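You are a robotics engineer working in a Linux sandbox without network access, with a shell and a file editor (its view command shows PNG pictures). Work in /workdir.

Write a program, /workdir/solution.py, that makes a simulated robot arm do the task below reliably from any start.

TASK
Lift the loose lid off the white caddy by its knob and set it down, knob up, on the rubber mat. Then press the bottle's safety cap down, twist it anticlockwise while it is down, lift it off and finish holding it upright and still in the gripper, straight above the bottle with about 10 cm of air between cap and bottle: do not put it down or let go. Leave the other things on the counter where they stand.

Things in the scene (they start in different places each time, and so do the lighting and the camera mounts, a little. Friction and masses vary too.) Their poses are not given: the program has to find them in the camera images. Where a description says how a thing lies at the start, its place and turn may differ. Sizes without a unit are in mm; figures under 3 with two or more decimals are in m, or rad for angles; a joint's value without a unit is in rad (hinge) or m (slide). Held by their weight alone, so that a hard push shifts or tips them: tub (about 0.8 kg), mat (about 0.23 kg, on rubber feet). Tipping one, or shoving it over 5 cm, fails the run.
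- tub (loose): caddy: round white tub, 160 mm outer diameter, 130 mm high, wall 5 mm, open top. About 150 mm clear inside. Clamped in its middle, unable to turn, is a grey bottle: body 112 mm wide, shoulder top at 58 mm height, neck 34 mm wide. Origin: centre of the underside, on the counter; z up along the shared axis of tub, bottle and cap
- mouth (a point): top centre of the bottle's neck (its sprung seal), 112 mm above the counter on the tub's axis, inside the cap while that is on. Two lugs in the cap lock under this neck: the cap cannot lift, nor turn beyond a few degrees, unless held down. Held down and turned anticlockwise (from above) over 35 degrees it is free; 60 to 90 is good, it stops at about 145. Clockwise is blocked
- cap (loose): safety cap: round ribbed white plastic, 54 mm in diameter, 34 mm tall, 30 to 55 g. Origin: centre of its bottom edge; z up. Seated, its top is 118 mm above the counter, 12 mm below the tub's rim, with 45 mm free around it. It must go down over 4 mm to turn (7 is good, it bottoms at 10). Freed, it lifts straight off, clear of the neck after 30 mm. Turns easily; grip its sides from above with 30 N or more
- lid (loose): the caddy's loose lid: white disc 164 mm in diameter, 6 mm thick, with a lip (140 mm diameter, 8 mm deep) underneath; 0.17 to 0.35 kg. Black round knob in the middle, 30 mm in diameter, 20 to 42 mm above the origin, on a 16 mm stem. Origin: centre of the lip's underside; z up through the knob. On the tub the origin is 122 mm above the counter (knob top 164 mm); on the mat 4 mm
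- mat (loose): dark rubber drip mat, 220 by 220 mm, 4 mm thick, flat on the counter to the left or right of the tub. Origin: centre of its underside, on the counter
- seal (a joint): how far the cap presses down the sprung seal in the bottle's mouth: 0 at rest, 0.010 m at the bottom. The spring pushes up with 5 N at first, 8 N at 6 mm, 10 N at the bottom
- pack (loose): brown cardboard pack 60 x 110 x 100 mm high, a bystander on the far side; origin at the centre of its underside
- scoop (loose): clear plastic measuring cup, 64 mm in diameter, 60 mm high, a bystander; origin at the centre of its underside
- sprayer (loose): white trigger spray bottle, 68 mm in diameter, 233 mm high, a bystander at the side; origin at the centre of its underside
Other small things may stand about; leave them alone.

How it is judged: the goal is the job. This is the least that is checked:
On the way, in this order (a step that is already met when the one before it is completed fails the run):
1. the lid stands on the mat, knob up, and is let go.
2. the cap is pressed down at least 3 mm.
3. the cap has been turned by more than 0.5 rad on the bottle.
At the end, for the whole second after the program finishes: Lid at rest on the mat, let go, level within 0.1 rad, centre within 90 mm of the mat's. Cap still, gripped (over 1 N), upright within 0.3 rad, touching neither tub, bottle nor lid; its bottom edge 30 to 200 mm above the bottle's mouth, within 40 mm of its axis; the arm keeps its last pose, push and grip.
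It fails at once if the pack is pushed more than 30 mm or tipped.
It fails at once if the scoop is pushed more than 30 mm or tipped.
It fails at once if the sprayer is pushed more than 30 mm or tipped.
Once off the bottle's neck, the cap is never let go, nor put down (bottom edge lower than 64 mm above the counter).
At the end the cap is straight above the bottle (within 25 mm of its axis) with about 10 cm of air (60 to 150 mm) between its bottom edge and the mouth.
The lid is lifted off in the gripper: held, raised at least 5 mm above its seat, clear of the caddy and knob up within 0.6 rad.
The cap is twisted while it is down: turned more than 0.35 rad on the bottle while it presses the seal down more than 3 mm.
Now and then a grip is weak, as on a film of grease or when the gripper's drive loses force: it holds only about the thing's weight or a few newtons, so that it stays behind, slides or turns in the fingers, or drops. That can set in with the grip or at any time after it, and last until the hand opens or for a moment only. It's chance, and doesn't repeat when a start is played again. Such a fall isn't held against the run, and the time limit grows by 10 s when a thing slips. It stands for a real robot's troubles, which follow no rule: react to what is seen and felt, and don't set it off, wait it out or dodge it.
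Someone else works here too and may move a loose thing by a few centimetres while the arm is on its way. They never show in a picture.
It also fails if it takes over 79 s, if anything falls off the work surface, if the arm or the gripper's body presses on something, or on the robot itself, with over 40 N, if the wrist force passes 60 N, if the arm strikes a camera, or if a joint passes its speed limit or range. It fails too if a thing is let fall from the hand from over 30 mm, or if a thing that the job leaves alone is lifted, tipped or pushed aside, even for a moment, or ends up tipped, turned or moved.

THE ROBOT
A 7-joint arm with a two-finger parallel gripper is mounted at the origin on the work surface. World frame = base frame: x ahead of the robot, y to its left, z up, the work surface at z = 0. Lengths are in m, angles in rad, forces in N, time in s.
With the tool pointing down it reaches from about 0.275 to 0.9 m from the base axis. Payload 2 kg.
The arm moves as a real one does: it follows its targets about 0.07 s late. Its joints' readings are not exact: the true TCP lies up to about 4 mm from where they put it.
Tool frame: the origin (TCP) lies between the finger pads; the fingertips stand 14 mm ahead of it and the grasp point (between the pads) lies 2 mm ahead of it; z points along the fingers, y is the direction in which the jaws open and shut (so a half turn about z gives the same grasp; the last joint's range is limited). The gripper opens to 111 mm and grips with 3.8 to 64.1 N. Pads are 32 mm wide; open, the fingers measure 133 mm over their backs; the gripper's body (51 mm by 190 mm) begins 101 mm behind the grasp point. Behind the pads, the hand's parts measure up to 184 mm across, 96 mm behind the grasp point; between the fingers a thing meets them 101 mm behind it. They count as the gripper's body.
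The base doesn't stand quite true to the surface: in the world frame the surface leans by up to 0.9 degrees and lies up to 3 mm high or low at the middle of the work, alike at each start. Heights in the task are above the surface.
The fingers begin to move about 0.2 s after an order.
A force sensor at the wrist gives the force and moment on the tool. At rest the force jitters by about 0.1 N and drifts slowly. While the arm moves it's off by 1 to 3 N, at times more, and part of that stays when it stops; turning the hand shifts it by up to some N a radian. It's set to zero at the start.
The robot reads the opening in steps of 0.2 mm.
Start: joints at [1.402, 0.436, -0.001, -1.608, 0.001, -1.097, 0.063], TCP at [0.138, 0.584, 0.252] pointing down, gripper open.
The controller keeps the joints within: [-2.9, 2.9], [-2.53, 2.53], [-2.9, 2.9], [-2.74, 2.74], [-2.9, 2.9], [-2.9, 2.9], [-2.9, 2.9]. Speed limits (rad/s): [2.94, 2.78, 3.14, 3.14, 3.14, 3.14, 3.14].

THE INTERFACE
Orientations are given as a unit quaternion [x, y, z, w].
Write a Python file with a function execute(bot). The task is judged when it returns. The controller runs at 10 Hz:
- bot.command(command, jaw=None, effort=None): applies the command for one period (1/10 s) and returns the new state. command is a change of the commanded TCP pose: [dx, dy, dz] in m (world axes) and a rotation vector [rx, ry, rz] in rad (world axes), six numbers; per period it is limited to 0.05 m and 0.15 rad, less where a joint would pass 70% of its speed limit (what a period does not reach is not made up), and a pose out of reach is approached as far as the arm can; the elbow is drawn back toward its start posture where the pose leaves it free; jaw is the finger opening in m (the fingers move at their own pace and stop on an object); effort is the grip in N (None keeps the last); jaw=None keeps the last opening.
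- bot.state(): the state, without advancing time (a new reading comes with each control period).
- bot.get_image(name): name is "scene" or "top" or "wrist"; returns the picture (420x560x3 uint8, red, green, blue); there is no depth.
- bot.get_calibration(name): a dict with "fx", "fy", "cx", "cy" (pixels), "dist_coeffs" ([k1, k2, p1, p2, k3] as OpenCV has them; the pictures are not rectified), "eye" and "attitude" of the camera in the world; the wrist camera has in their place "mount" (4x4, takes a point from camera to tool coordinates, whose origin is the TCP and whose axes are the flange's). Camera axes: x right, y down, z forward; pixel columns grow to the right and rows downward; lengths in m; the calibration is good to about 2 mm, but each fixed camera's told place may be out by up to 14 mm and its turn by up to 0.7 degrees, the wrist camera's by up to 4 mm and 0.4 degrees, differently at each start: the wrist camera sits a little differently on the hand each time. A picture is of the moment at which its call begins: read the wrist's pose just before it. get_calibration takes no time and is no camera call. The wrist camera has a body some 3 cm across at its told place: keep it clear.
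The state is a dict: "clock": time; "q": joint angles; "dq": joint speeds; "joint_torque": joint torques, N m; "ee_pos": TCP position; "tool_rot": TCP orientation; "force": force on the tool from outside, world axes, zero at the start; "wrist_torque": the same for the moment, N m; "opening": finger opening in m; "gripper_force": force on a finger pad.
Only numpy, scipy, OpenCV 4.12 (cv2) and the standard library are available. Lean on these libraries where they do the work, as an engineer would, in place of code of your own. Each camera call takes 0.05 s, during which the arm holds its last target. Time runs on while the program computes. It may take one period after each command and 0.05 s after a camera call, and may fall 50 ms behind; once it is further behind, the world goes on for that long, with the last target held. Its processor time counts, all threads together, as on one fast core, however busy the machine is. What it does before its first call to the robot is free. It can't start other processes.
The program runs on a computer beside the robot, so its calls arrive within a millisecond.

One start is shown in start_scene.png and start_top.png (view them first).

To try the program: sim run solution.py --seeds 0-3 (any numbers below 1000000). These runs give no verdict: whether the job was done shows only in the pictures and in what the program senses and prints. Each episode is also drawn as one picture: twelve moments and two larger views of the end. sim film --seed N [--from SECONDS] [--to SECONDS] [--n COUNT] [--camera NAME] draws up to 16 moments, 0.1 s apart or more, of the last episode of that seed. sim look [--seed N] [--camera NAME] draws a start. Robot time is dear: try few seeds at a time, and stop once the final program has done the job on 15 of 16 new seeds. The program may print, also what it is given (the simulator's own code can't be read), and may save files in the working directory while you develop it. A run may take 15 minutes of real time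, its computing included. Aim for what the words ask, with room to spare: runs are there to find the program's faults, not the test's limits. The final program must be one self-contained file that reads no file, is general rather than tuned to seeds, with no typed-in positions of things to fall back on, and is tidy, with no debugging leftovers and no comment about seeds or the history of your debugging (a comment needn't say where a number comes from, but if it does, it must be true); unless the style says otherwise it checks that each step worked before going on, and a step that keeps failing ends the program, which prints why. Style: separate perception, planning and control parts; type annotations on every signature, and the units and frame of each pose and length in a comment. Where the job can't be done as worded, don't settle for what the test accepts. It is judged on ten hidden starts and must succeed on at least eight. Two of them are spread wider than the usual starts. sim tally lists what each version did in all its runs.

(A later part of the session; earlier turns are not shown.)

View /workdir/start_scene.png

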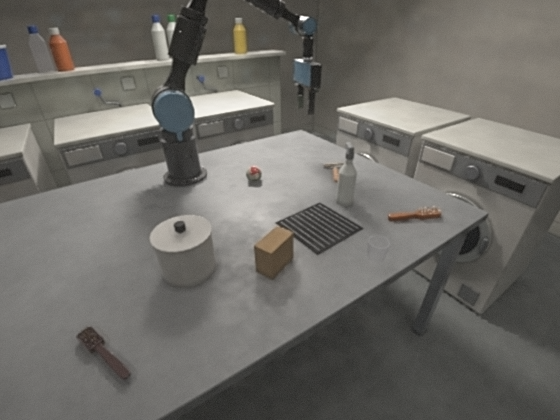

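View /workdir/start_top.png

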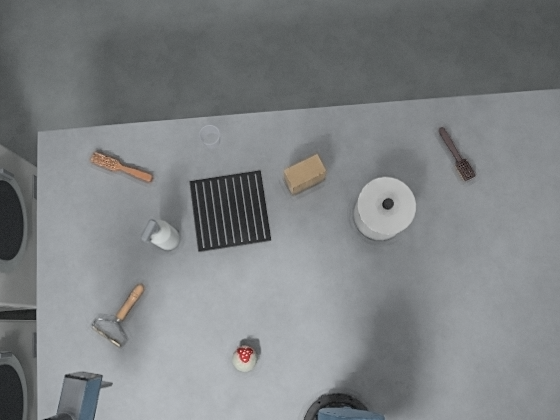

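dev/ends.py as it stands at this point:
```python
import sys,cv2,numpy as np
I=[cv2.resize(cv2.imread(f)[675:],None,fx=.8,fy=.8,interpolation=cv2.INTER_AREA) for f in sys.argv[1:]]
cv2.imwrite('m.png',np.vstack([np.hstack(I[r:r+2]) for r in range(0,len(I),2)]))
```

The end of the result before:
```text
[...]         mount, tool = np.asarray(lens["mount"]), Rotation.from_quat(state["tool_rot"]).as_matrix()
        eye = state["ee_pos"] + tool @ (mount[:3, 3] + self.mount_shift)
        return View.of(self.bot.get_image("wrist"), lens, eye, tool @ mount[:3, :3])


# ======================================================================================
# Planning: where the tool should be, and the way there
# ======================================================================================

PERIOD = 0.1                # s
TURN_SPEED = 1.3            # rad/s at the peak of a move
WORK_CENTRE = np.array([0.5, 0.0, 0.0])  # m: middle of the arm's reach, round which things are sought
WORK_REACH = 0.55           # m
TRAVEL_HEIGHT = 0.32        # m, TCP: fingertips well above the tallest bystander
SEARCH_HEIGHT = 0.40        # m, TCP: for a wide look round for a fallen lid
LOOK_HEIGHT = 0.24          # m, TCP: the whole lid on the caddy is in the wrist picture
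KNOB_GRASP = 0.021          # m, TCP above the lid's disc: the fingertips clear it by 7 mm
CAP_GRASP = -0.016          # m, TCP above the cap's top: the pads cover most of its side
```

```bash
cd /workdir; sim run solution.py --seeds 200-207 | grep -v "drawn\|printed"; python3 dev/ends.py pics/film_*_20[0-7].png
```

View /workdir/m.png

```text
seed 200: ran (34.06 s, 0.56 s of it while the program computed)
  peaks (forces smoothed over 0.04 s; joint_speed as a share of its limit): {'wrist_N': 11.48, 'joint_speed': 0.38}
    Done: cap turned 78 degrees, held 99 mm above the mouth
seed 201: ran (34.41 s, 0.61 s of it while the program computed)
  peaks (forces smoothed over 0.04 s; joint_speed as a share of its limit): {'wrist_N': 14.41, 'joint_speed': 0.36}
    Done: cap turned 78 degrees, held 99 mm above the mouth
seed 202: ran (34.39 s, 0.29 s of it while the program computed)
  peaks (forces smoothed over 0.04 s; joint_speed as a share of its limit): {'wrist_N': 12.78, 'joint_speed': 0.36}
    Done: cap turned 79 degrees, held 99 mm above the mouth
seed 203: ran (33.27 s, 0.37 s of it while the program computed)
  peaks (forces smoothed over 0.04 s; joint_speed as a share of its limit): {'wrist_N': 15.99, 'joint_speed': 0.38}; upsets: ['mat was moved 23 mm at 12.3 s']
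    Done: cap turned 78 degrees, held 99 mm above the mouth
seed 204: ran (34.77 s, 0.47 s of it while the program computed)
  peaks (forces smoothed over 0.04 s; joint_speed as a share of its limit): {'wrist_N': 21.61, 'joint_speed': 0.41}
    Done: cap turned 78 degrees, held 99 mm above the mouth
seed 205: ran (34.73 s, 0.43 s of it while the program computed)
  peaks (forces smoothed over 0.04 s; joint_speed as a share of its limit): {'wrist_N': 11.83, 'joint_speed': 0.36}; upsets: ['mat was moved 21 mm at 12.8 s']
    Done: cap turned 79 degrees, held 99 mm above the mouth
seed 206: ran (33.98 s, 0.28 s of it while the program computed)
  peaks (forces smoothed over 0.04 s; joint_speed as a share of its limit): {'wrist_N': 15.84, 'joint_speed': 0.42}; upsets: ['mat was moved 22 mm at 12.6 s']
    Done: cap turned 78 degrees, held 100 mm above the mouth
seed 207: ran (34.02 s, 0.52 s of it while the program computed)
  peaks (forces smoothed over 0.04 s; joint_speed as a share of its limit): {'wrist_N': 9.5, 'joint_speed': 0.36}; upsets: ['mat was moved 16 mm at 11.9 s']
    Done: cap turned 78 degrees, held 100 mm above the mouth
8 run
```

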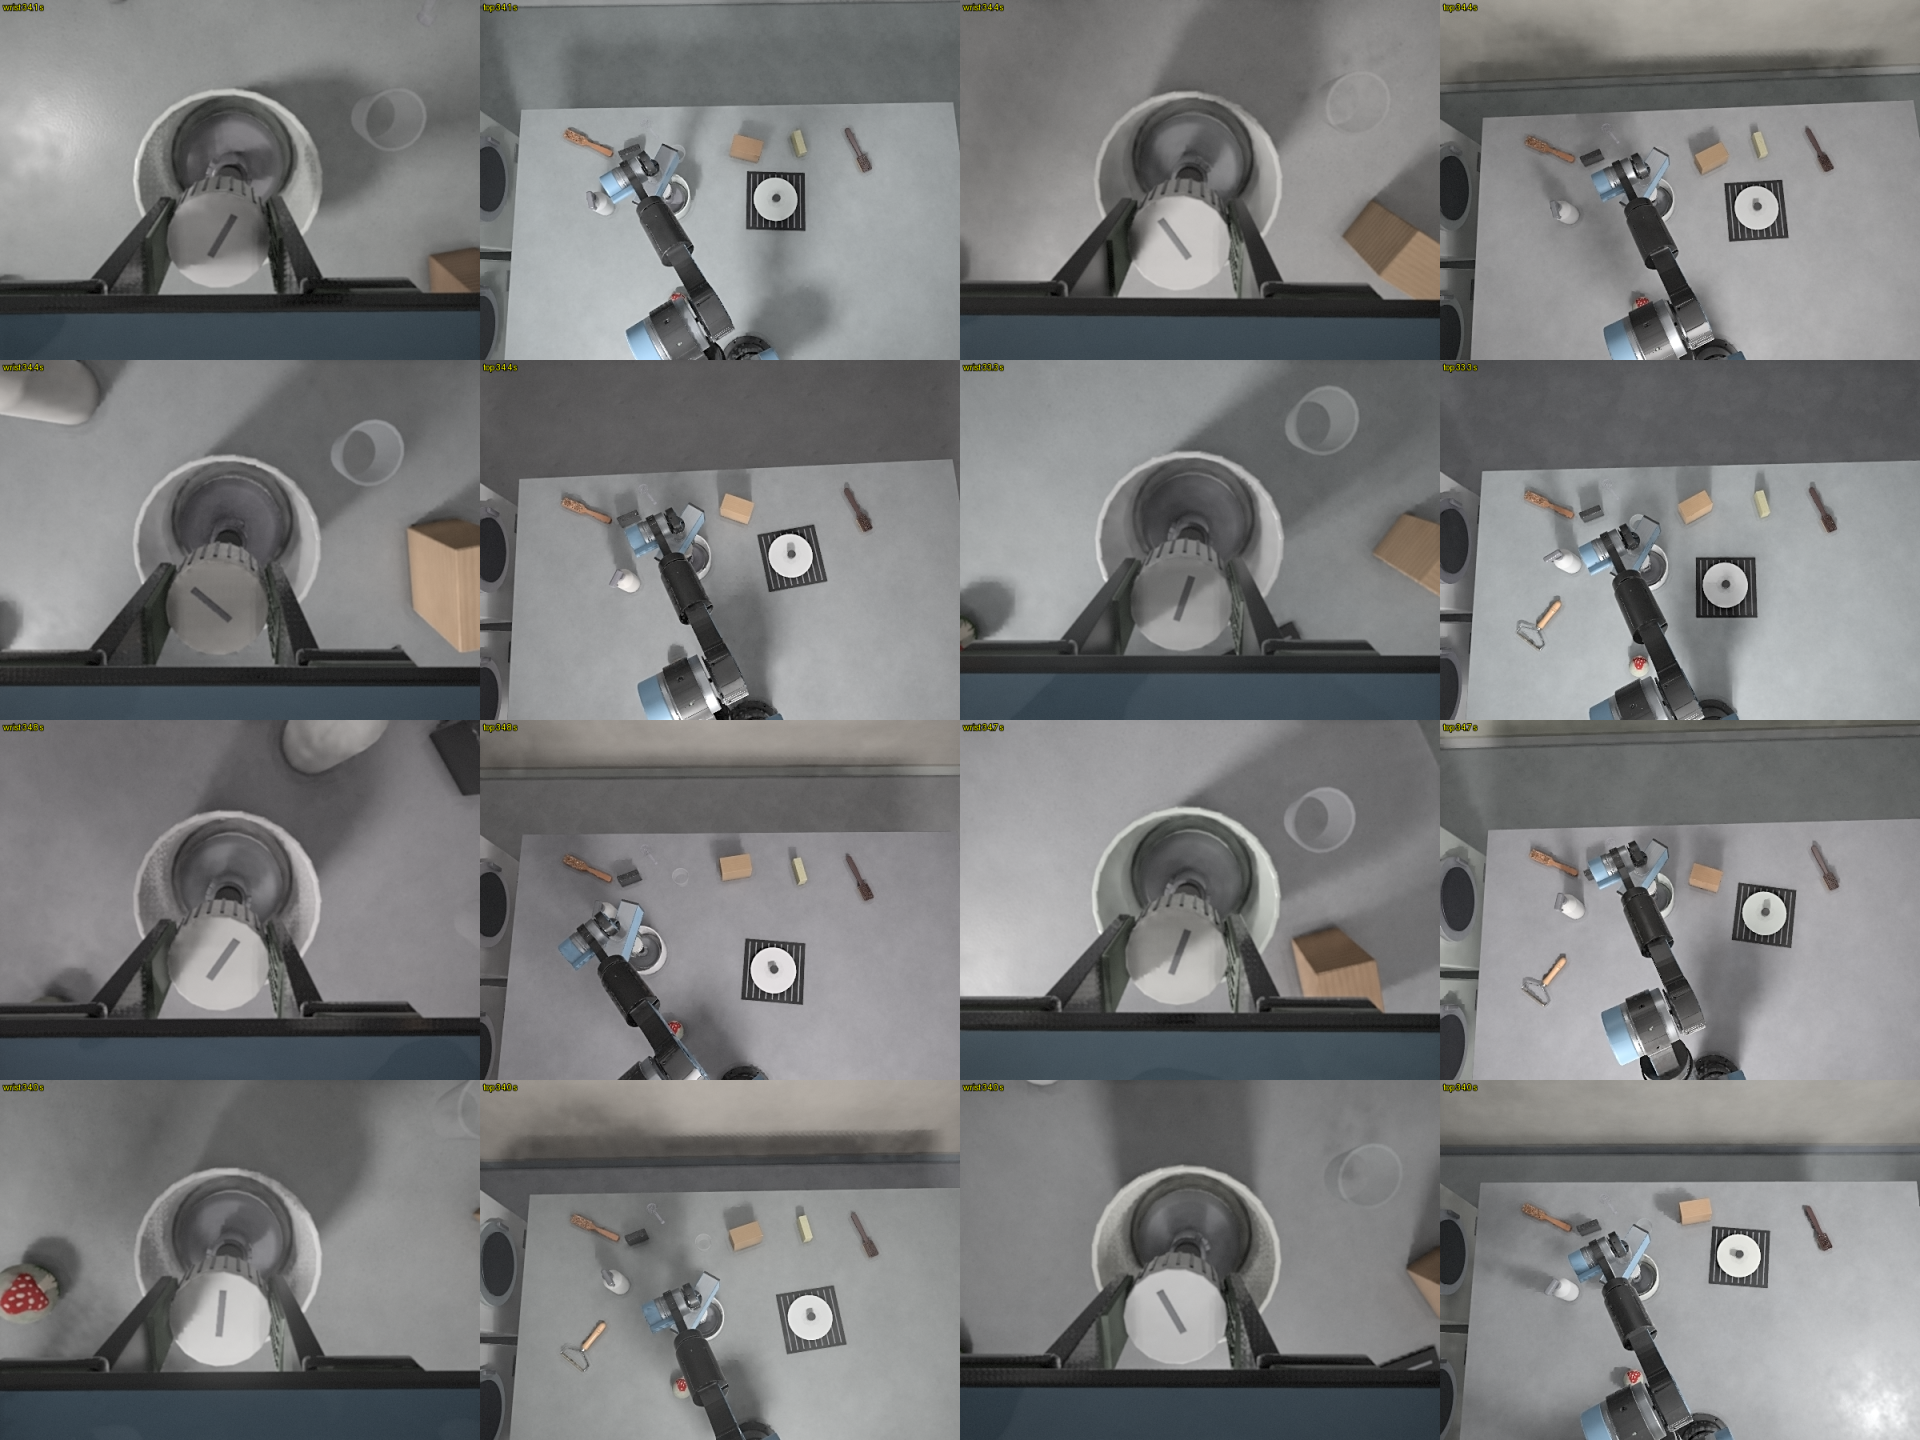

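```bash
cd /workdir; sim film --seed 204 --from 0 --to 33 --n 12 --camera top; cp pics/$(ls -t pics|head -1) m2.png; sim run solution.py --seeds 300-307 | grep -v "drawn\|printed"; python3 dev/ends.py pics/film_*_30[0-7].png
```

View /workdir/m2.png

View /workdir/m.png

```text
picture: /workdir/pics/part_2_204.png
seed 300: ran (34.12 s, 0.32 s of it while the program computed)
  peaks (forces smoothed over 0.04 s; joint_speed as a share of its limit): {'wrist_N': 15.37, 'joint_speed': 0.37}; upsets: ['mat was moved 15 mm at 12.6 s']
    Done: cap turned 79 degrees, held 99 mm above the mouth
seed 301: ran (33.96 s, 0.46 s of it while the program computed)
  peaks (forces smoothed over 0.04 s; joint_speed as a share of its limit): {'wrist_N': 12.54, 'joint_speed': 0.39}; upsets: ['mat was moved 23 mm at 12.4 s']
    Done: cap turned 78 degrees, held 99 mm above the mouth
seed 302: ran (36.58 s, 0.38 s of it while the program computed)
  peaks (forces smoothed over 0.04 s; joint_speed as a share of its limit): {'wrist_N': 8.19, 'joint_speed': 0.36}; upsets: ['mat was moved 35 mm at 13.6 s']
    Done: cap turned 78 degrees, held 99 mm above the mouth
seed 303: ran (45.6 s, 0.4 s of it while the program computed)
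  peaks (forces smoothed over 0.04 s; joint_speed as a share of its limit): {'wrist_N': 12.29, 'joint_speed': 0.36}
    29.4 s, opening the bottle: the cap did not go down
    34.5 s, opening the bottle: the cap did not go down
    Done: cap turned 78 degrees, held 99 mm above the mouth
seed 304: ran (33.72 s, 0.33 s of it while the program computed)
  peaks (forces smoothed over 0.04 s; joint_speed as a share of its limit): {'wrist_N': 13.52, 'joint_speed': 0.45}
    Done: cap turned 78 degrees, held 100 mm above the mouth
seed 305: ran (35.01 s, 0.31 s of it while the program computed)
  peaks (forces smoothed over 0.04 s; joint_speed as a share of its limit): {'wrist_N': 8.27, 'joint_speed': 0.37}; upsets: ['mat was moved 32 mm at 12.8 s']
    Done: cap turned 78 degrees, held 99 mm above the mouth
seed 306: ran (35.22 s, 0.42 s of it while the program computed)
  peaks (forces smoothed over 0.04 s; joint_speed as a share of its limit): {'wrist_N': 19.51, 'joint_speed': 0.36}; upsets: ['mat was moved 31 mm at 12.7 s']
    Done: cap turned 78 degrees, held 99 mm above the mouth
seed 307: ran (34.7 s, 0.3 s of it while the program computed)
  peaks (forces smoothed over 0.04 s; joint_speed as a share of its limit): {'wrist_N': 8.12, 'joint_speed': 0.36}
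    Done: cap turned 78 degrees, held 99 mm above the mouth
8 run
```

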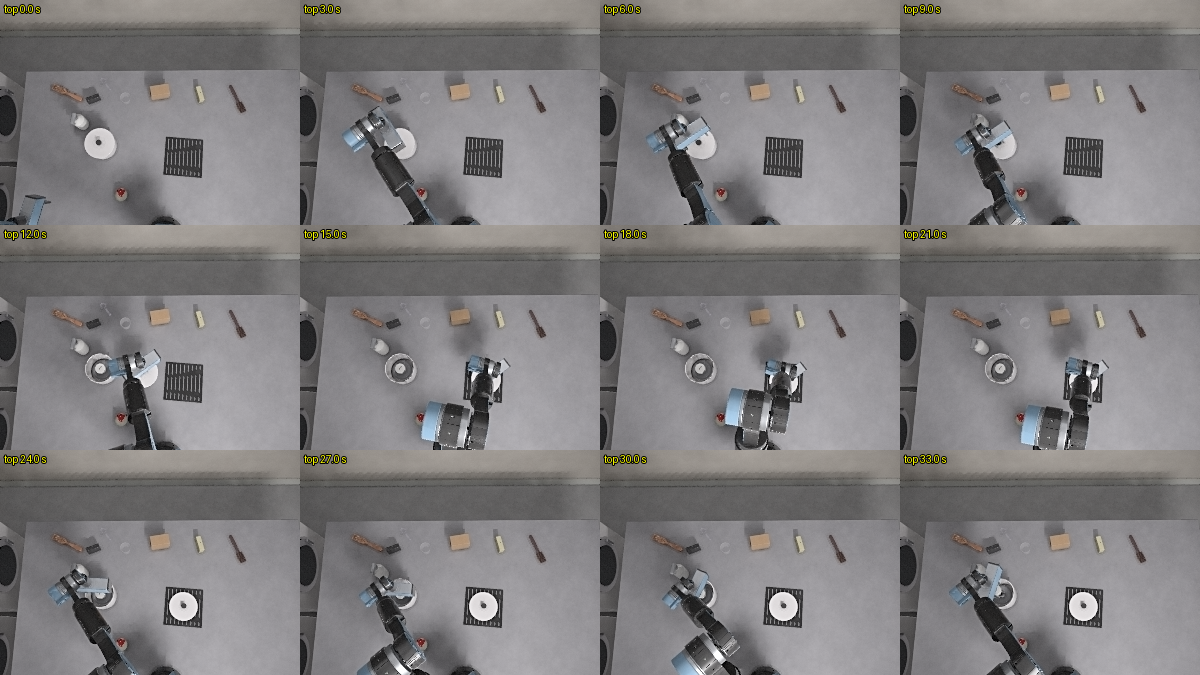

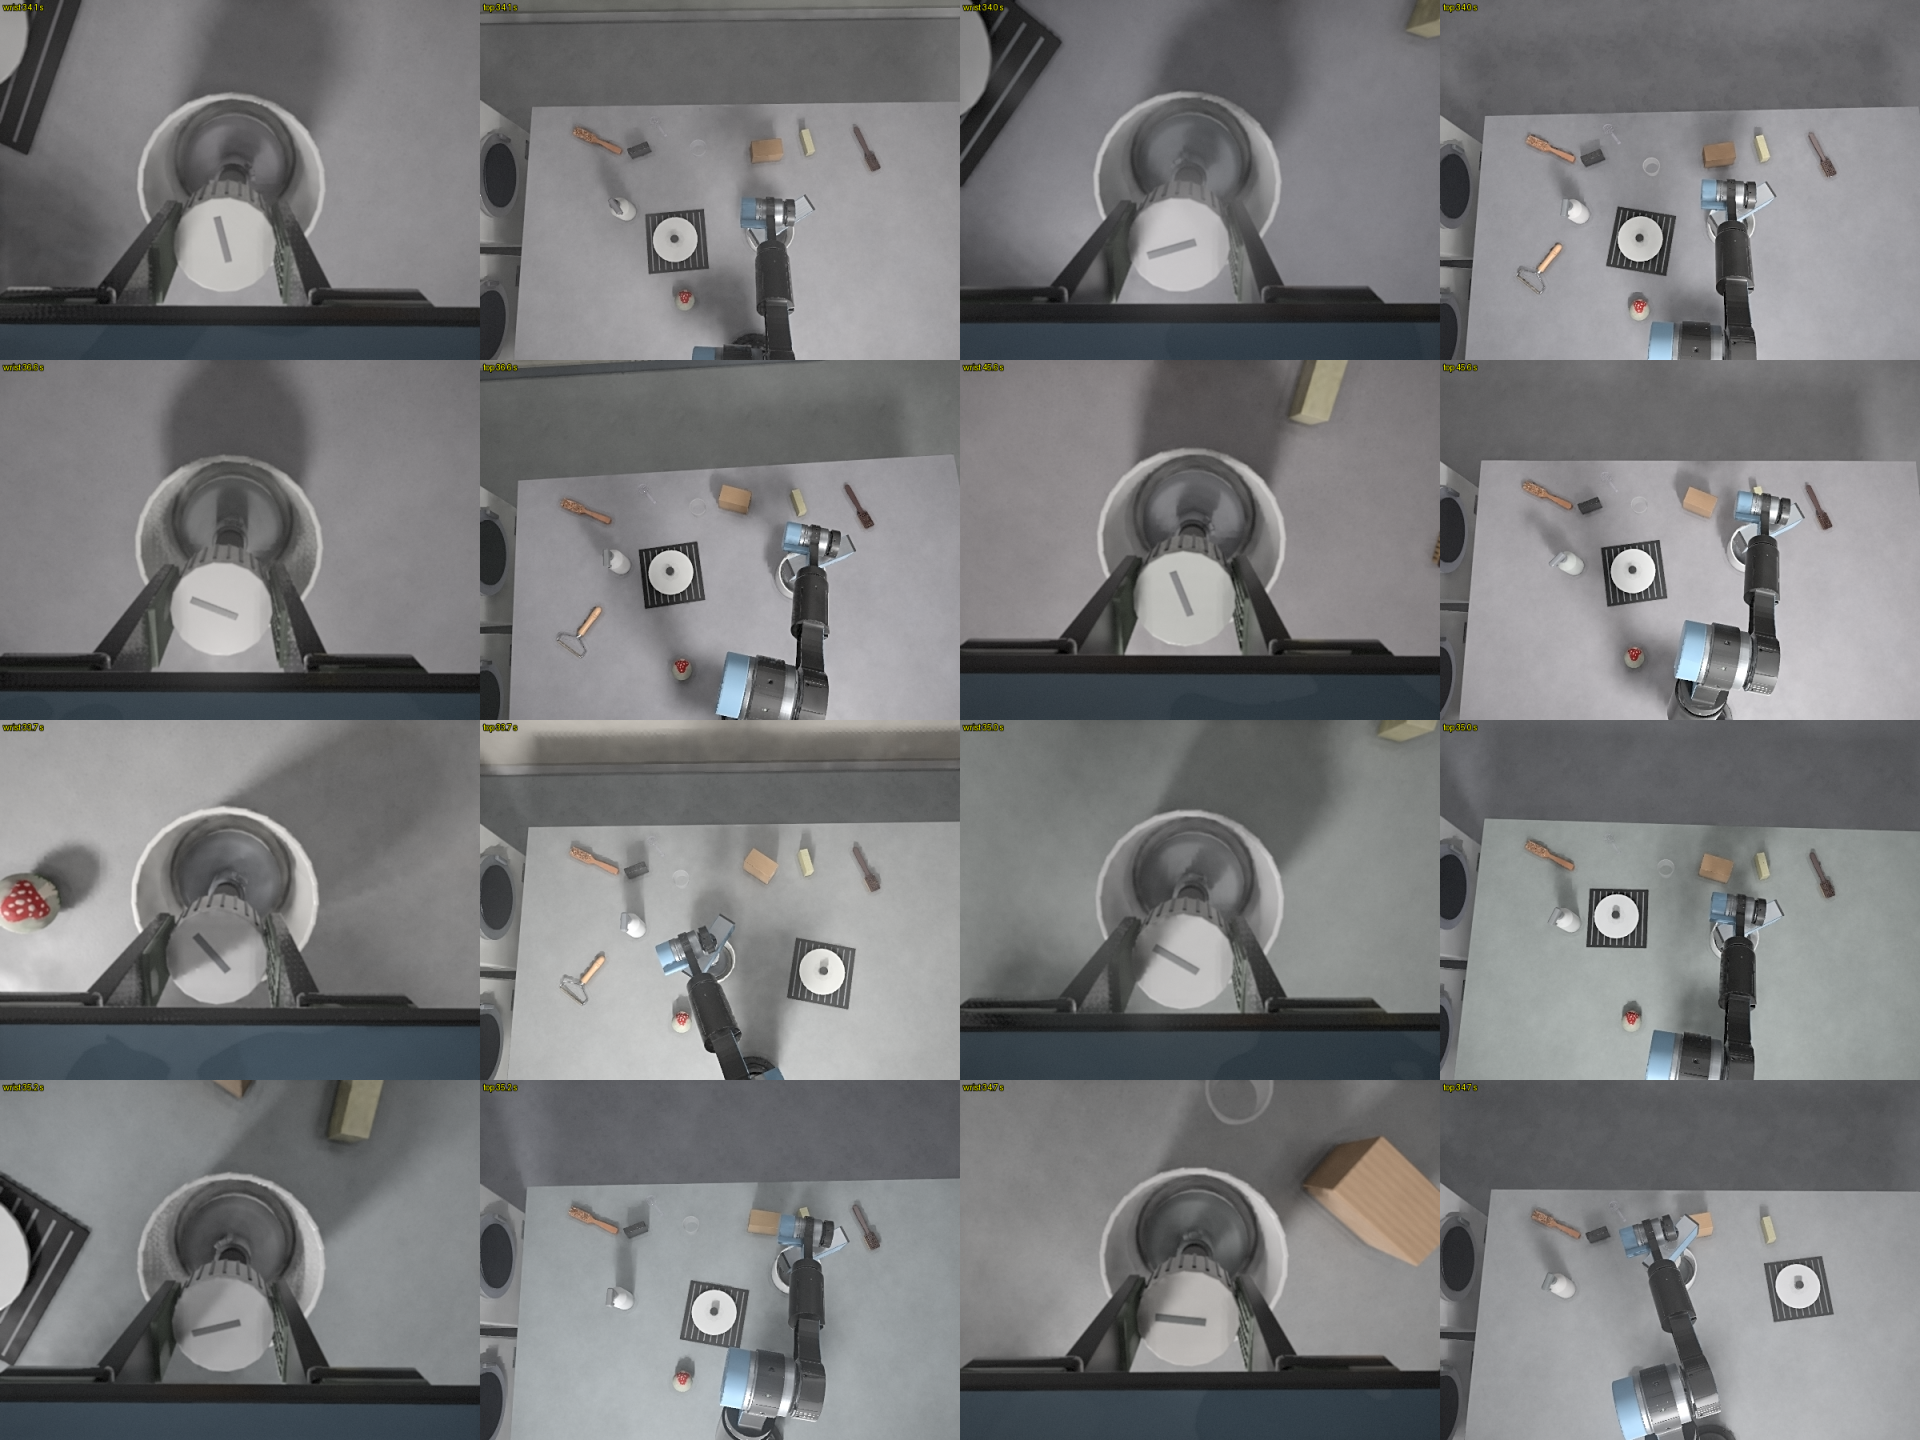

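```bash
cd /workdir; sim film --seed 303 --from 28.1 --to 29.6 --n 4 --camera wrist; cp pics/$(ls -t pics|head -1) a.png;  sim film --seed 303 --from 33.2 --to 34.7 --n 4 --camera wrist; cp pics/$(ls -t pics|head -1) b.png; sim film --seed 303 --from 38.3 --to 39.8 --n 4 --camera wrist; cp pics/$(ls -t pics|head -1) c.png
python3 -c "
import cv2,numpy as np
I=[cv2.imread(x+'.png') for x in 'abc']; print(I[0].shape); cv2.imwrite('m.png',cv2.resize(np.vstack(I),None,fx=1.6,fy=1.6,interpolation=cv2.INTER_CUBIC))"
sed 's/^        pressed, torque = .*/&\n        print("press", pressed-unloaded, seat-self.arm.load.centre[2], self.arm.load.support)/' solution.py | cat - dev/logger.py > dev/run.py; sim run dev/run.py --seeds 303; sim tally
```

View /workdir/m.png

```text
picture: /workdir/pics/part_3_303.png
picture: /workdir/pics/part_4_303.png
picture: /workdir/pics/part_5_303.png
(900, 1200, 3)
seed 303: ran (35.55 s, 0.45 s of it while the program computed)
  peaks (forces smoothed over 0.04 s; joint_speed as a share of its limit): {'wrist_N': 11.45, 'joint_speed': 0.36}
  printed:
    press 7.832700732728227 0.006365245099044542 0.7416666666666667
    Done: cap turned 77 degrees, held 99 mm above the mouth
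    LOG log_311329.pk
seed 303 drawn, picture: /workdir/pics/film_38_303.png
1 run
versions 1-1: 1 runs
version 2, dev/run.py: 1 runs, on seeds 0; peak wrist force 8 N, highest fall 0 mm, largest shift of a thing to be left alone 0 mm
version 3, dev/run.py: 4 runs, on seeds 1-4; peak wrist force 17 N, highest fall 0 mm, largest shift of a thing to be left alone 0 mm
version 4, dev/inj_5.py: 1 runs, on seeds 5; peak wrist force 17 N, highest fall 118 mm, largest shift of a thing to be left alone 0 mm
version 5, dev/inj_6.py: 1 runs, on seeds 6; peak wrist force 16 N, highest fall 20 mm, largest shift of a thing to be left alone 0 mm
version 6, dev/inj_5.py: 1 runs, on seeds 5; peak wrist force 15 N, highest fall 97 mm, largest shift of a thing to be left alone 0 mm
version 7, dev/inj_7.py: 1 runs, on seeds 7; peak wrist force 11 N, highest fall 85 mm, largest shift of a thing to be left alone 0 mm
version 8, dev/inj_8.py: 1 runs, on seeds 8; peak wrist force 15 N, highest fall 132 mm, largest shift of a thing to be left alone 0 mm
version 9, dev/inj_9.py: 1 runs, on seeds 9; peak wrist force 14 N, highest fall 24 mm, largest shift of a thing to be left alone 0 mm
version 10, solution.py: 8 runs, on seeds 100-107; peak wrist force 18 N, highest fall 0 mm, largest shift of a thing to be left alone 0 mm
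version 11, dev/inj_103.py: 1 runs, on seeds 103; peak wrist force 17 N, highest fall 5 mm, largest shift of a thing to be left alone 0 mm
version 12, solution.py as it stands: 16 runs, on seeds 200-207,300-307; peak wrist force 22 N, highest fall 0 mm, largest shift of a thing to be left alone 0 mm
version 13, dev/run.py: 1 runs, on seeds 303; peak wrist force 11 N, highest fall 0 mm, largest shift of a thing to be left alone 0 mm
```

```text
read_image /workdir/m.png failed: ret.returncode=1, ret.stderr=b'convert: the picture is 1920x4320 pixels; each side may be at most 4096\n'
```

```bash
cd /workdir; python3 -c "
import cv2,numpy as np
I=[cv2.imread(x+'.png') for x in 'abc']
cv2.imwrite('m.png',np.vstack([np.hstack([i[r*450+170:r*450+420,c*600+170:c*600+430] for r in (0,1) for c in (0,1)]) for i in I]).repeat(2,0).repeat(2,1)[:,:2000])"
```

View /workdir/m.png

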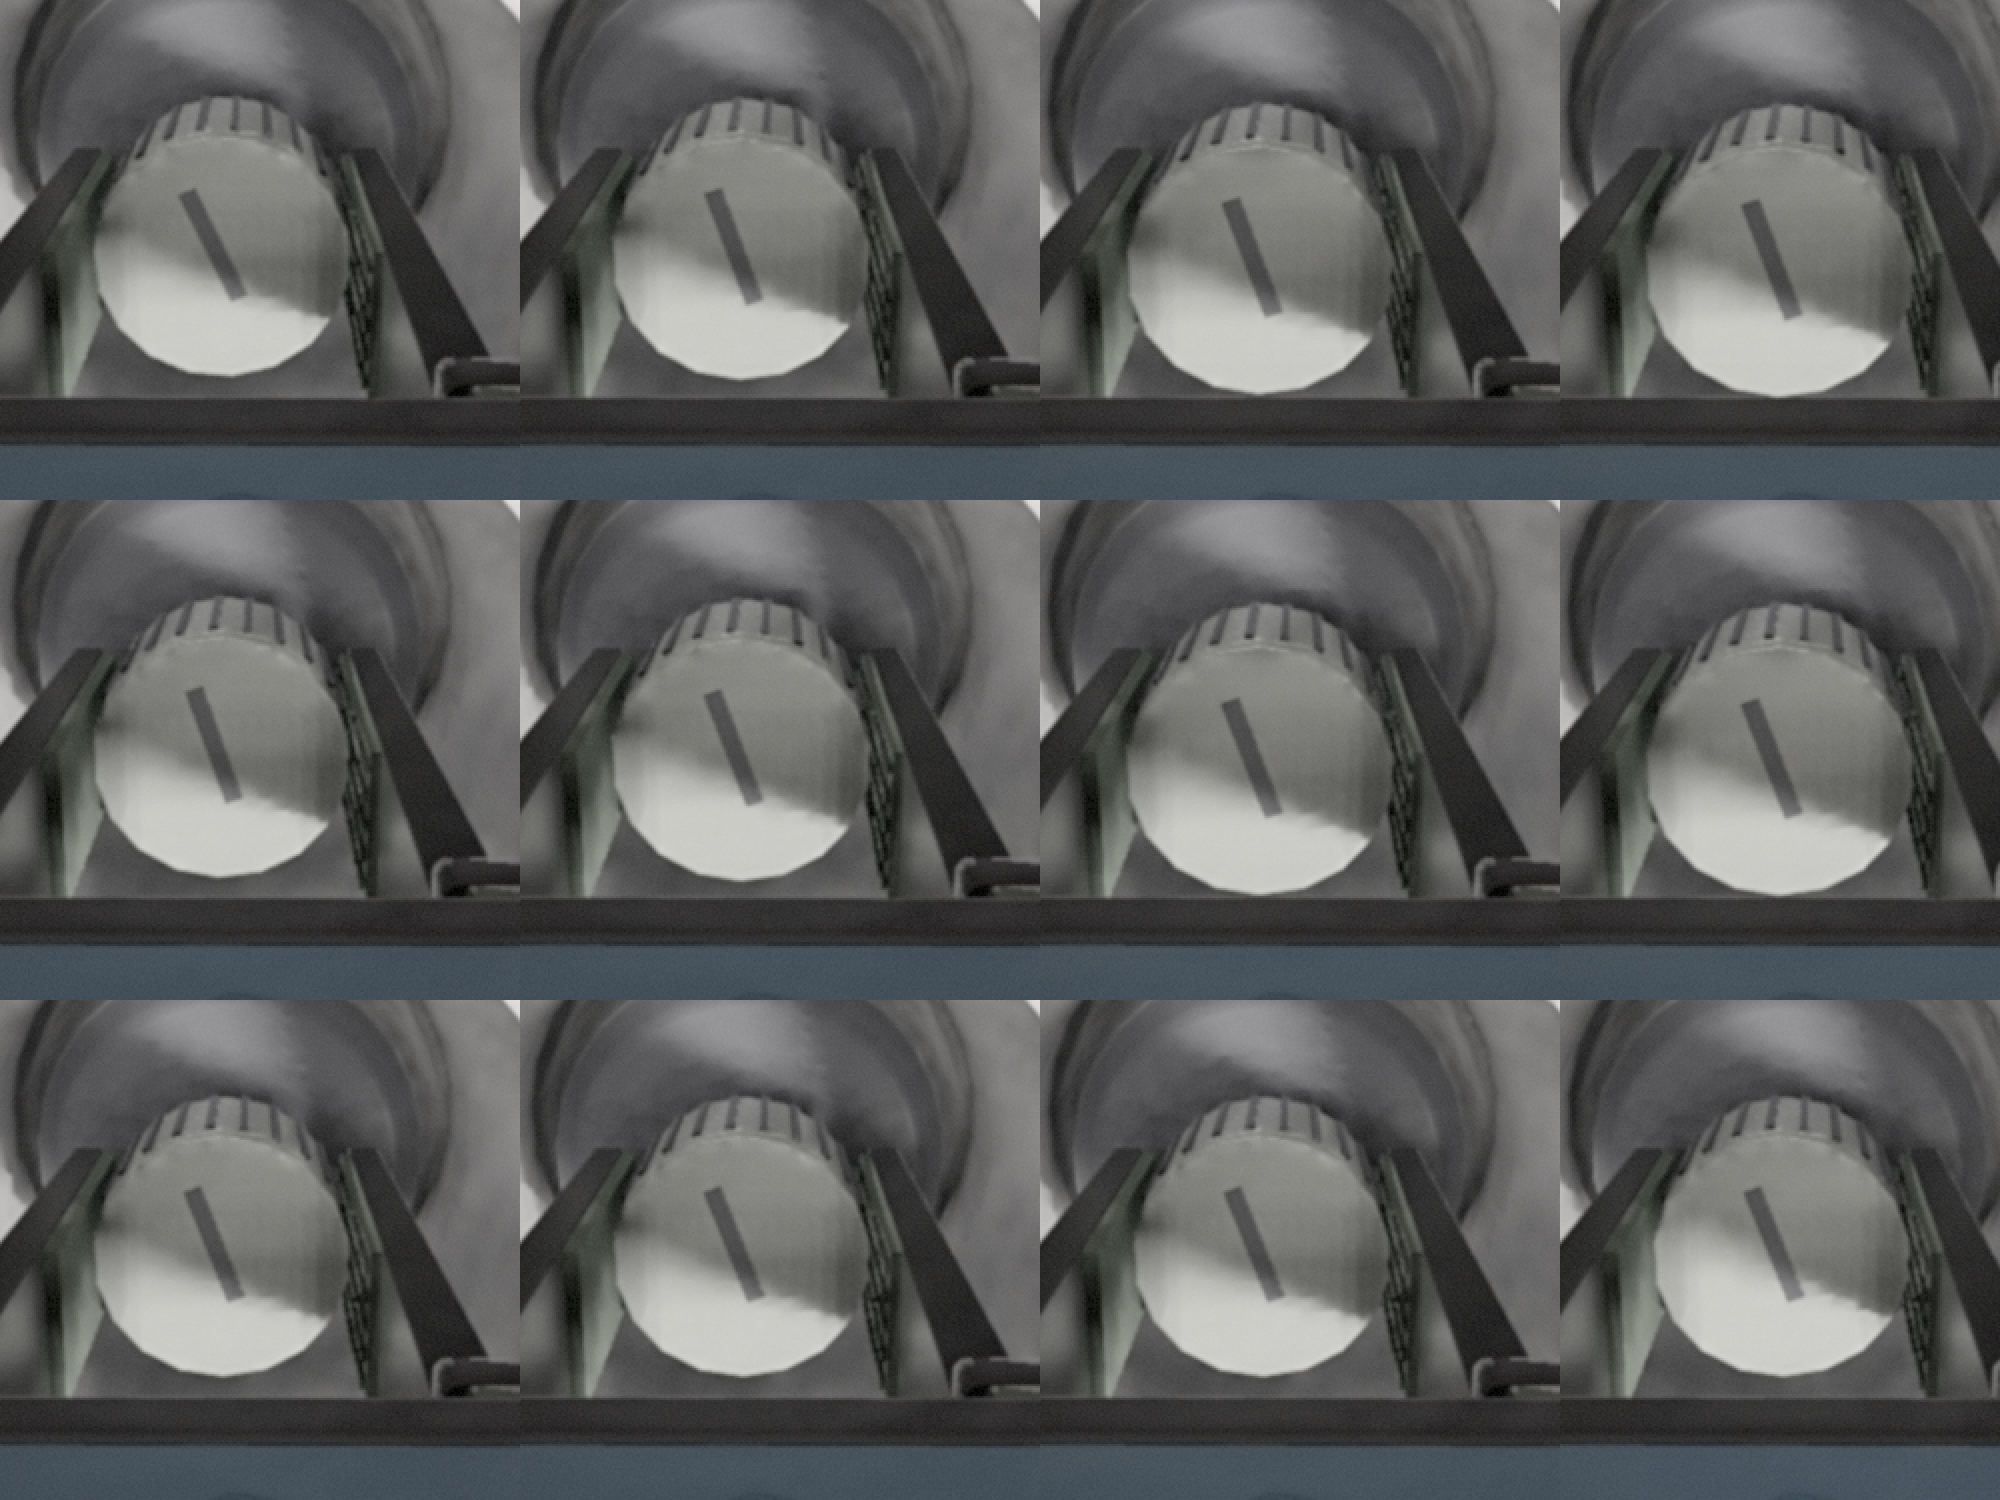

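```bash
cd /workdir; rm -f log_*.pk m.png m2.png a.png b.png c.png; ls; sim tally | grep "as it stands"
```

```text
dev
pics
solution.py
start_scene.png
start_top.png
version 12, solution.py as it stands: 16 runs, on seeds 200-207,300-307; peak wrist force 22 N, highest fall 0 mm, largest shift of a thing to be left alone 0 mm
```

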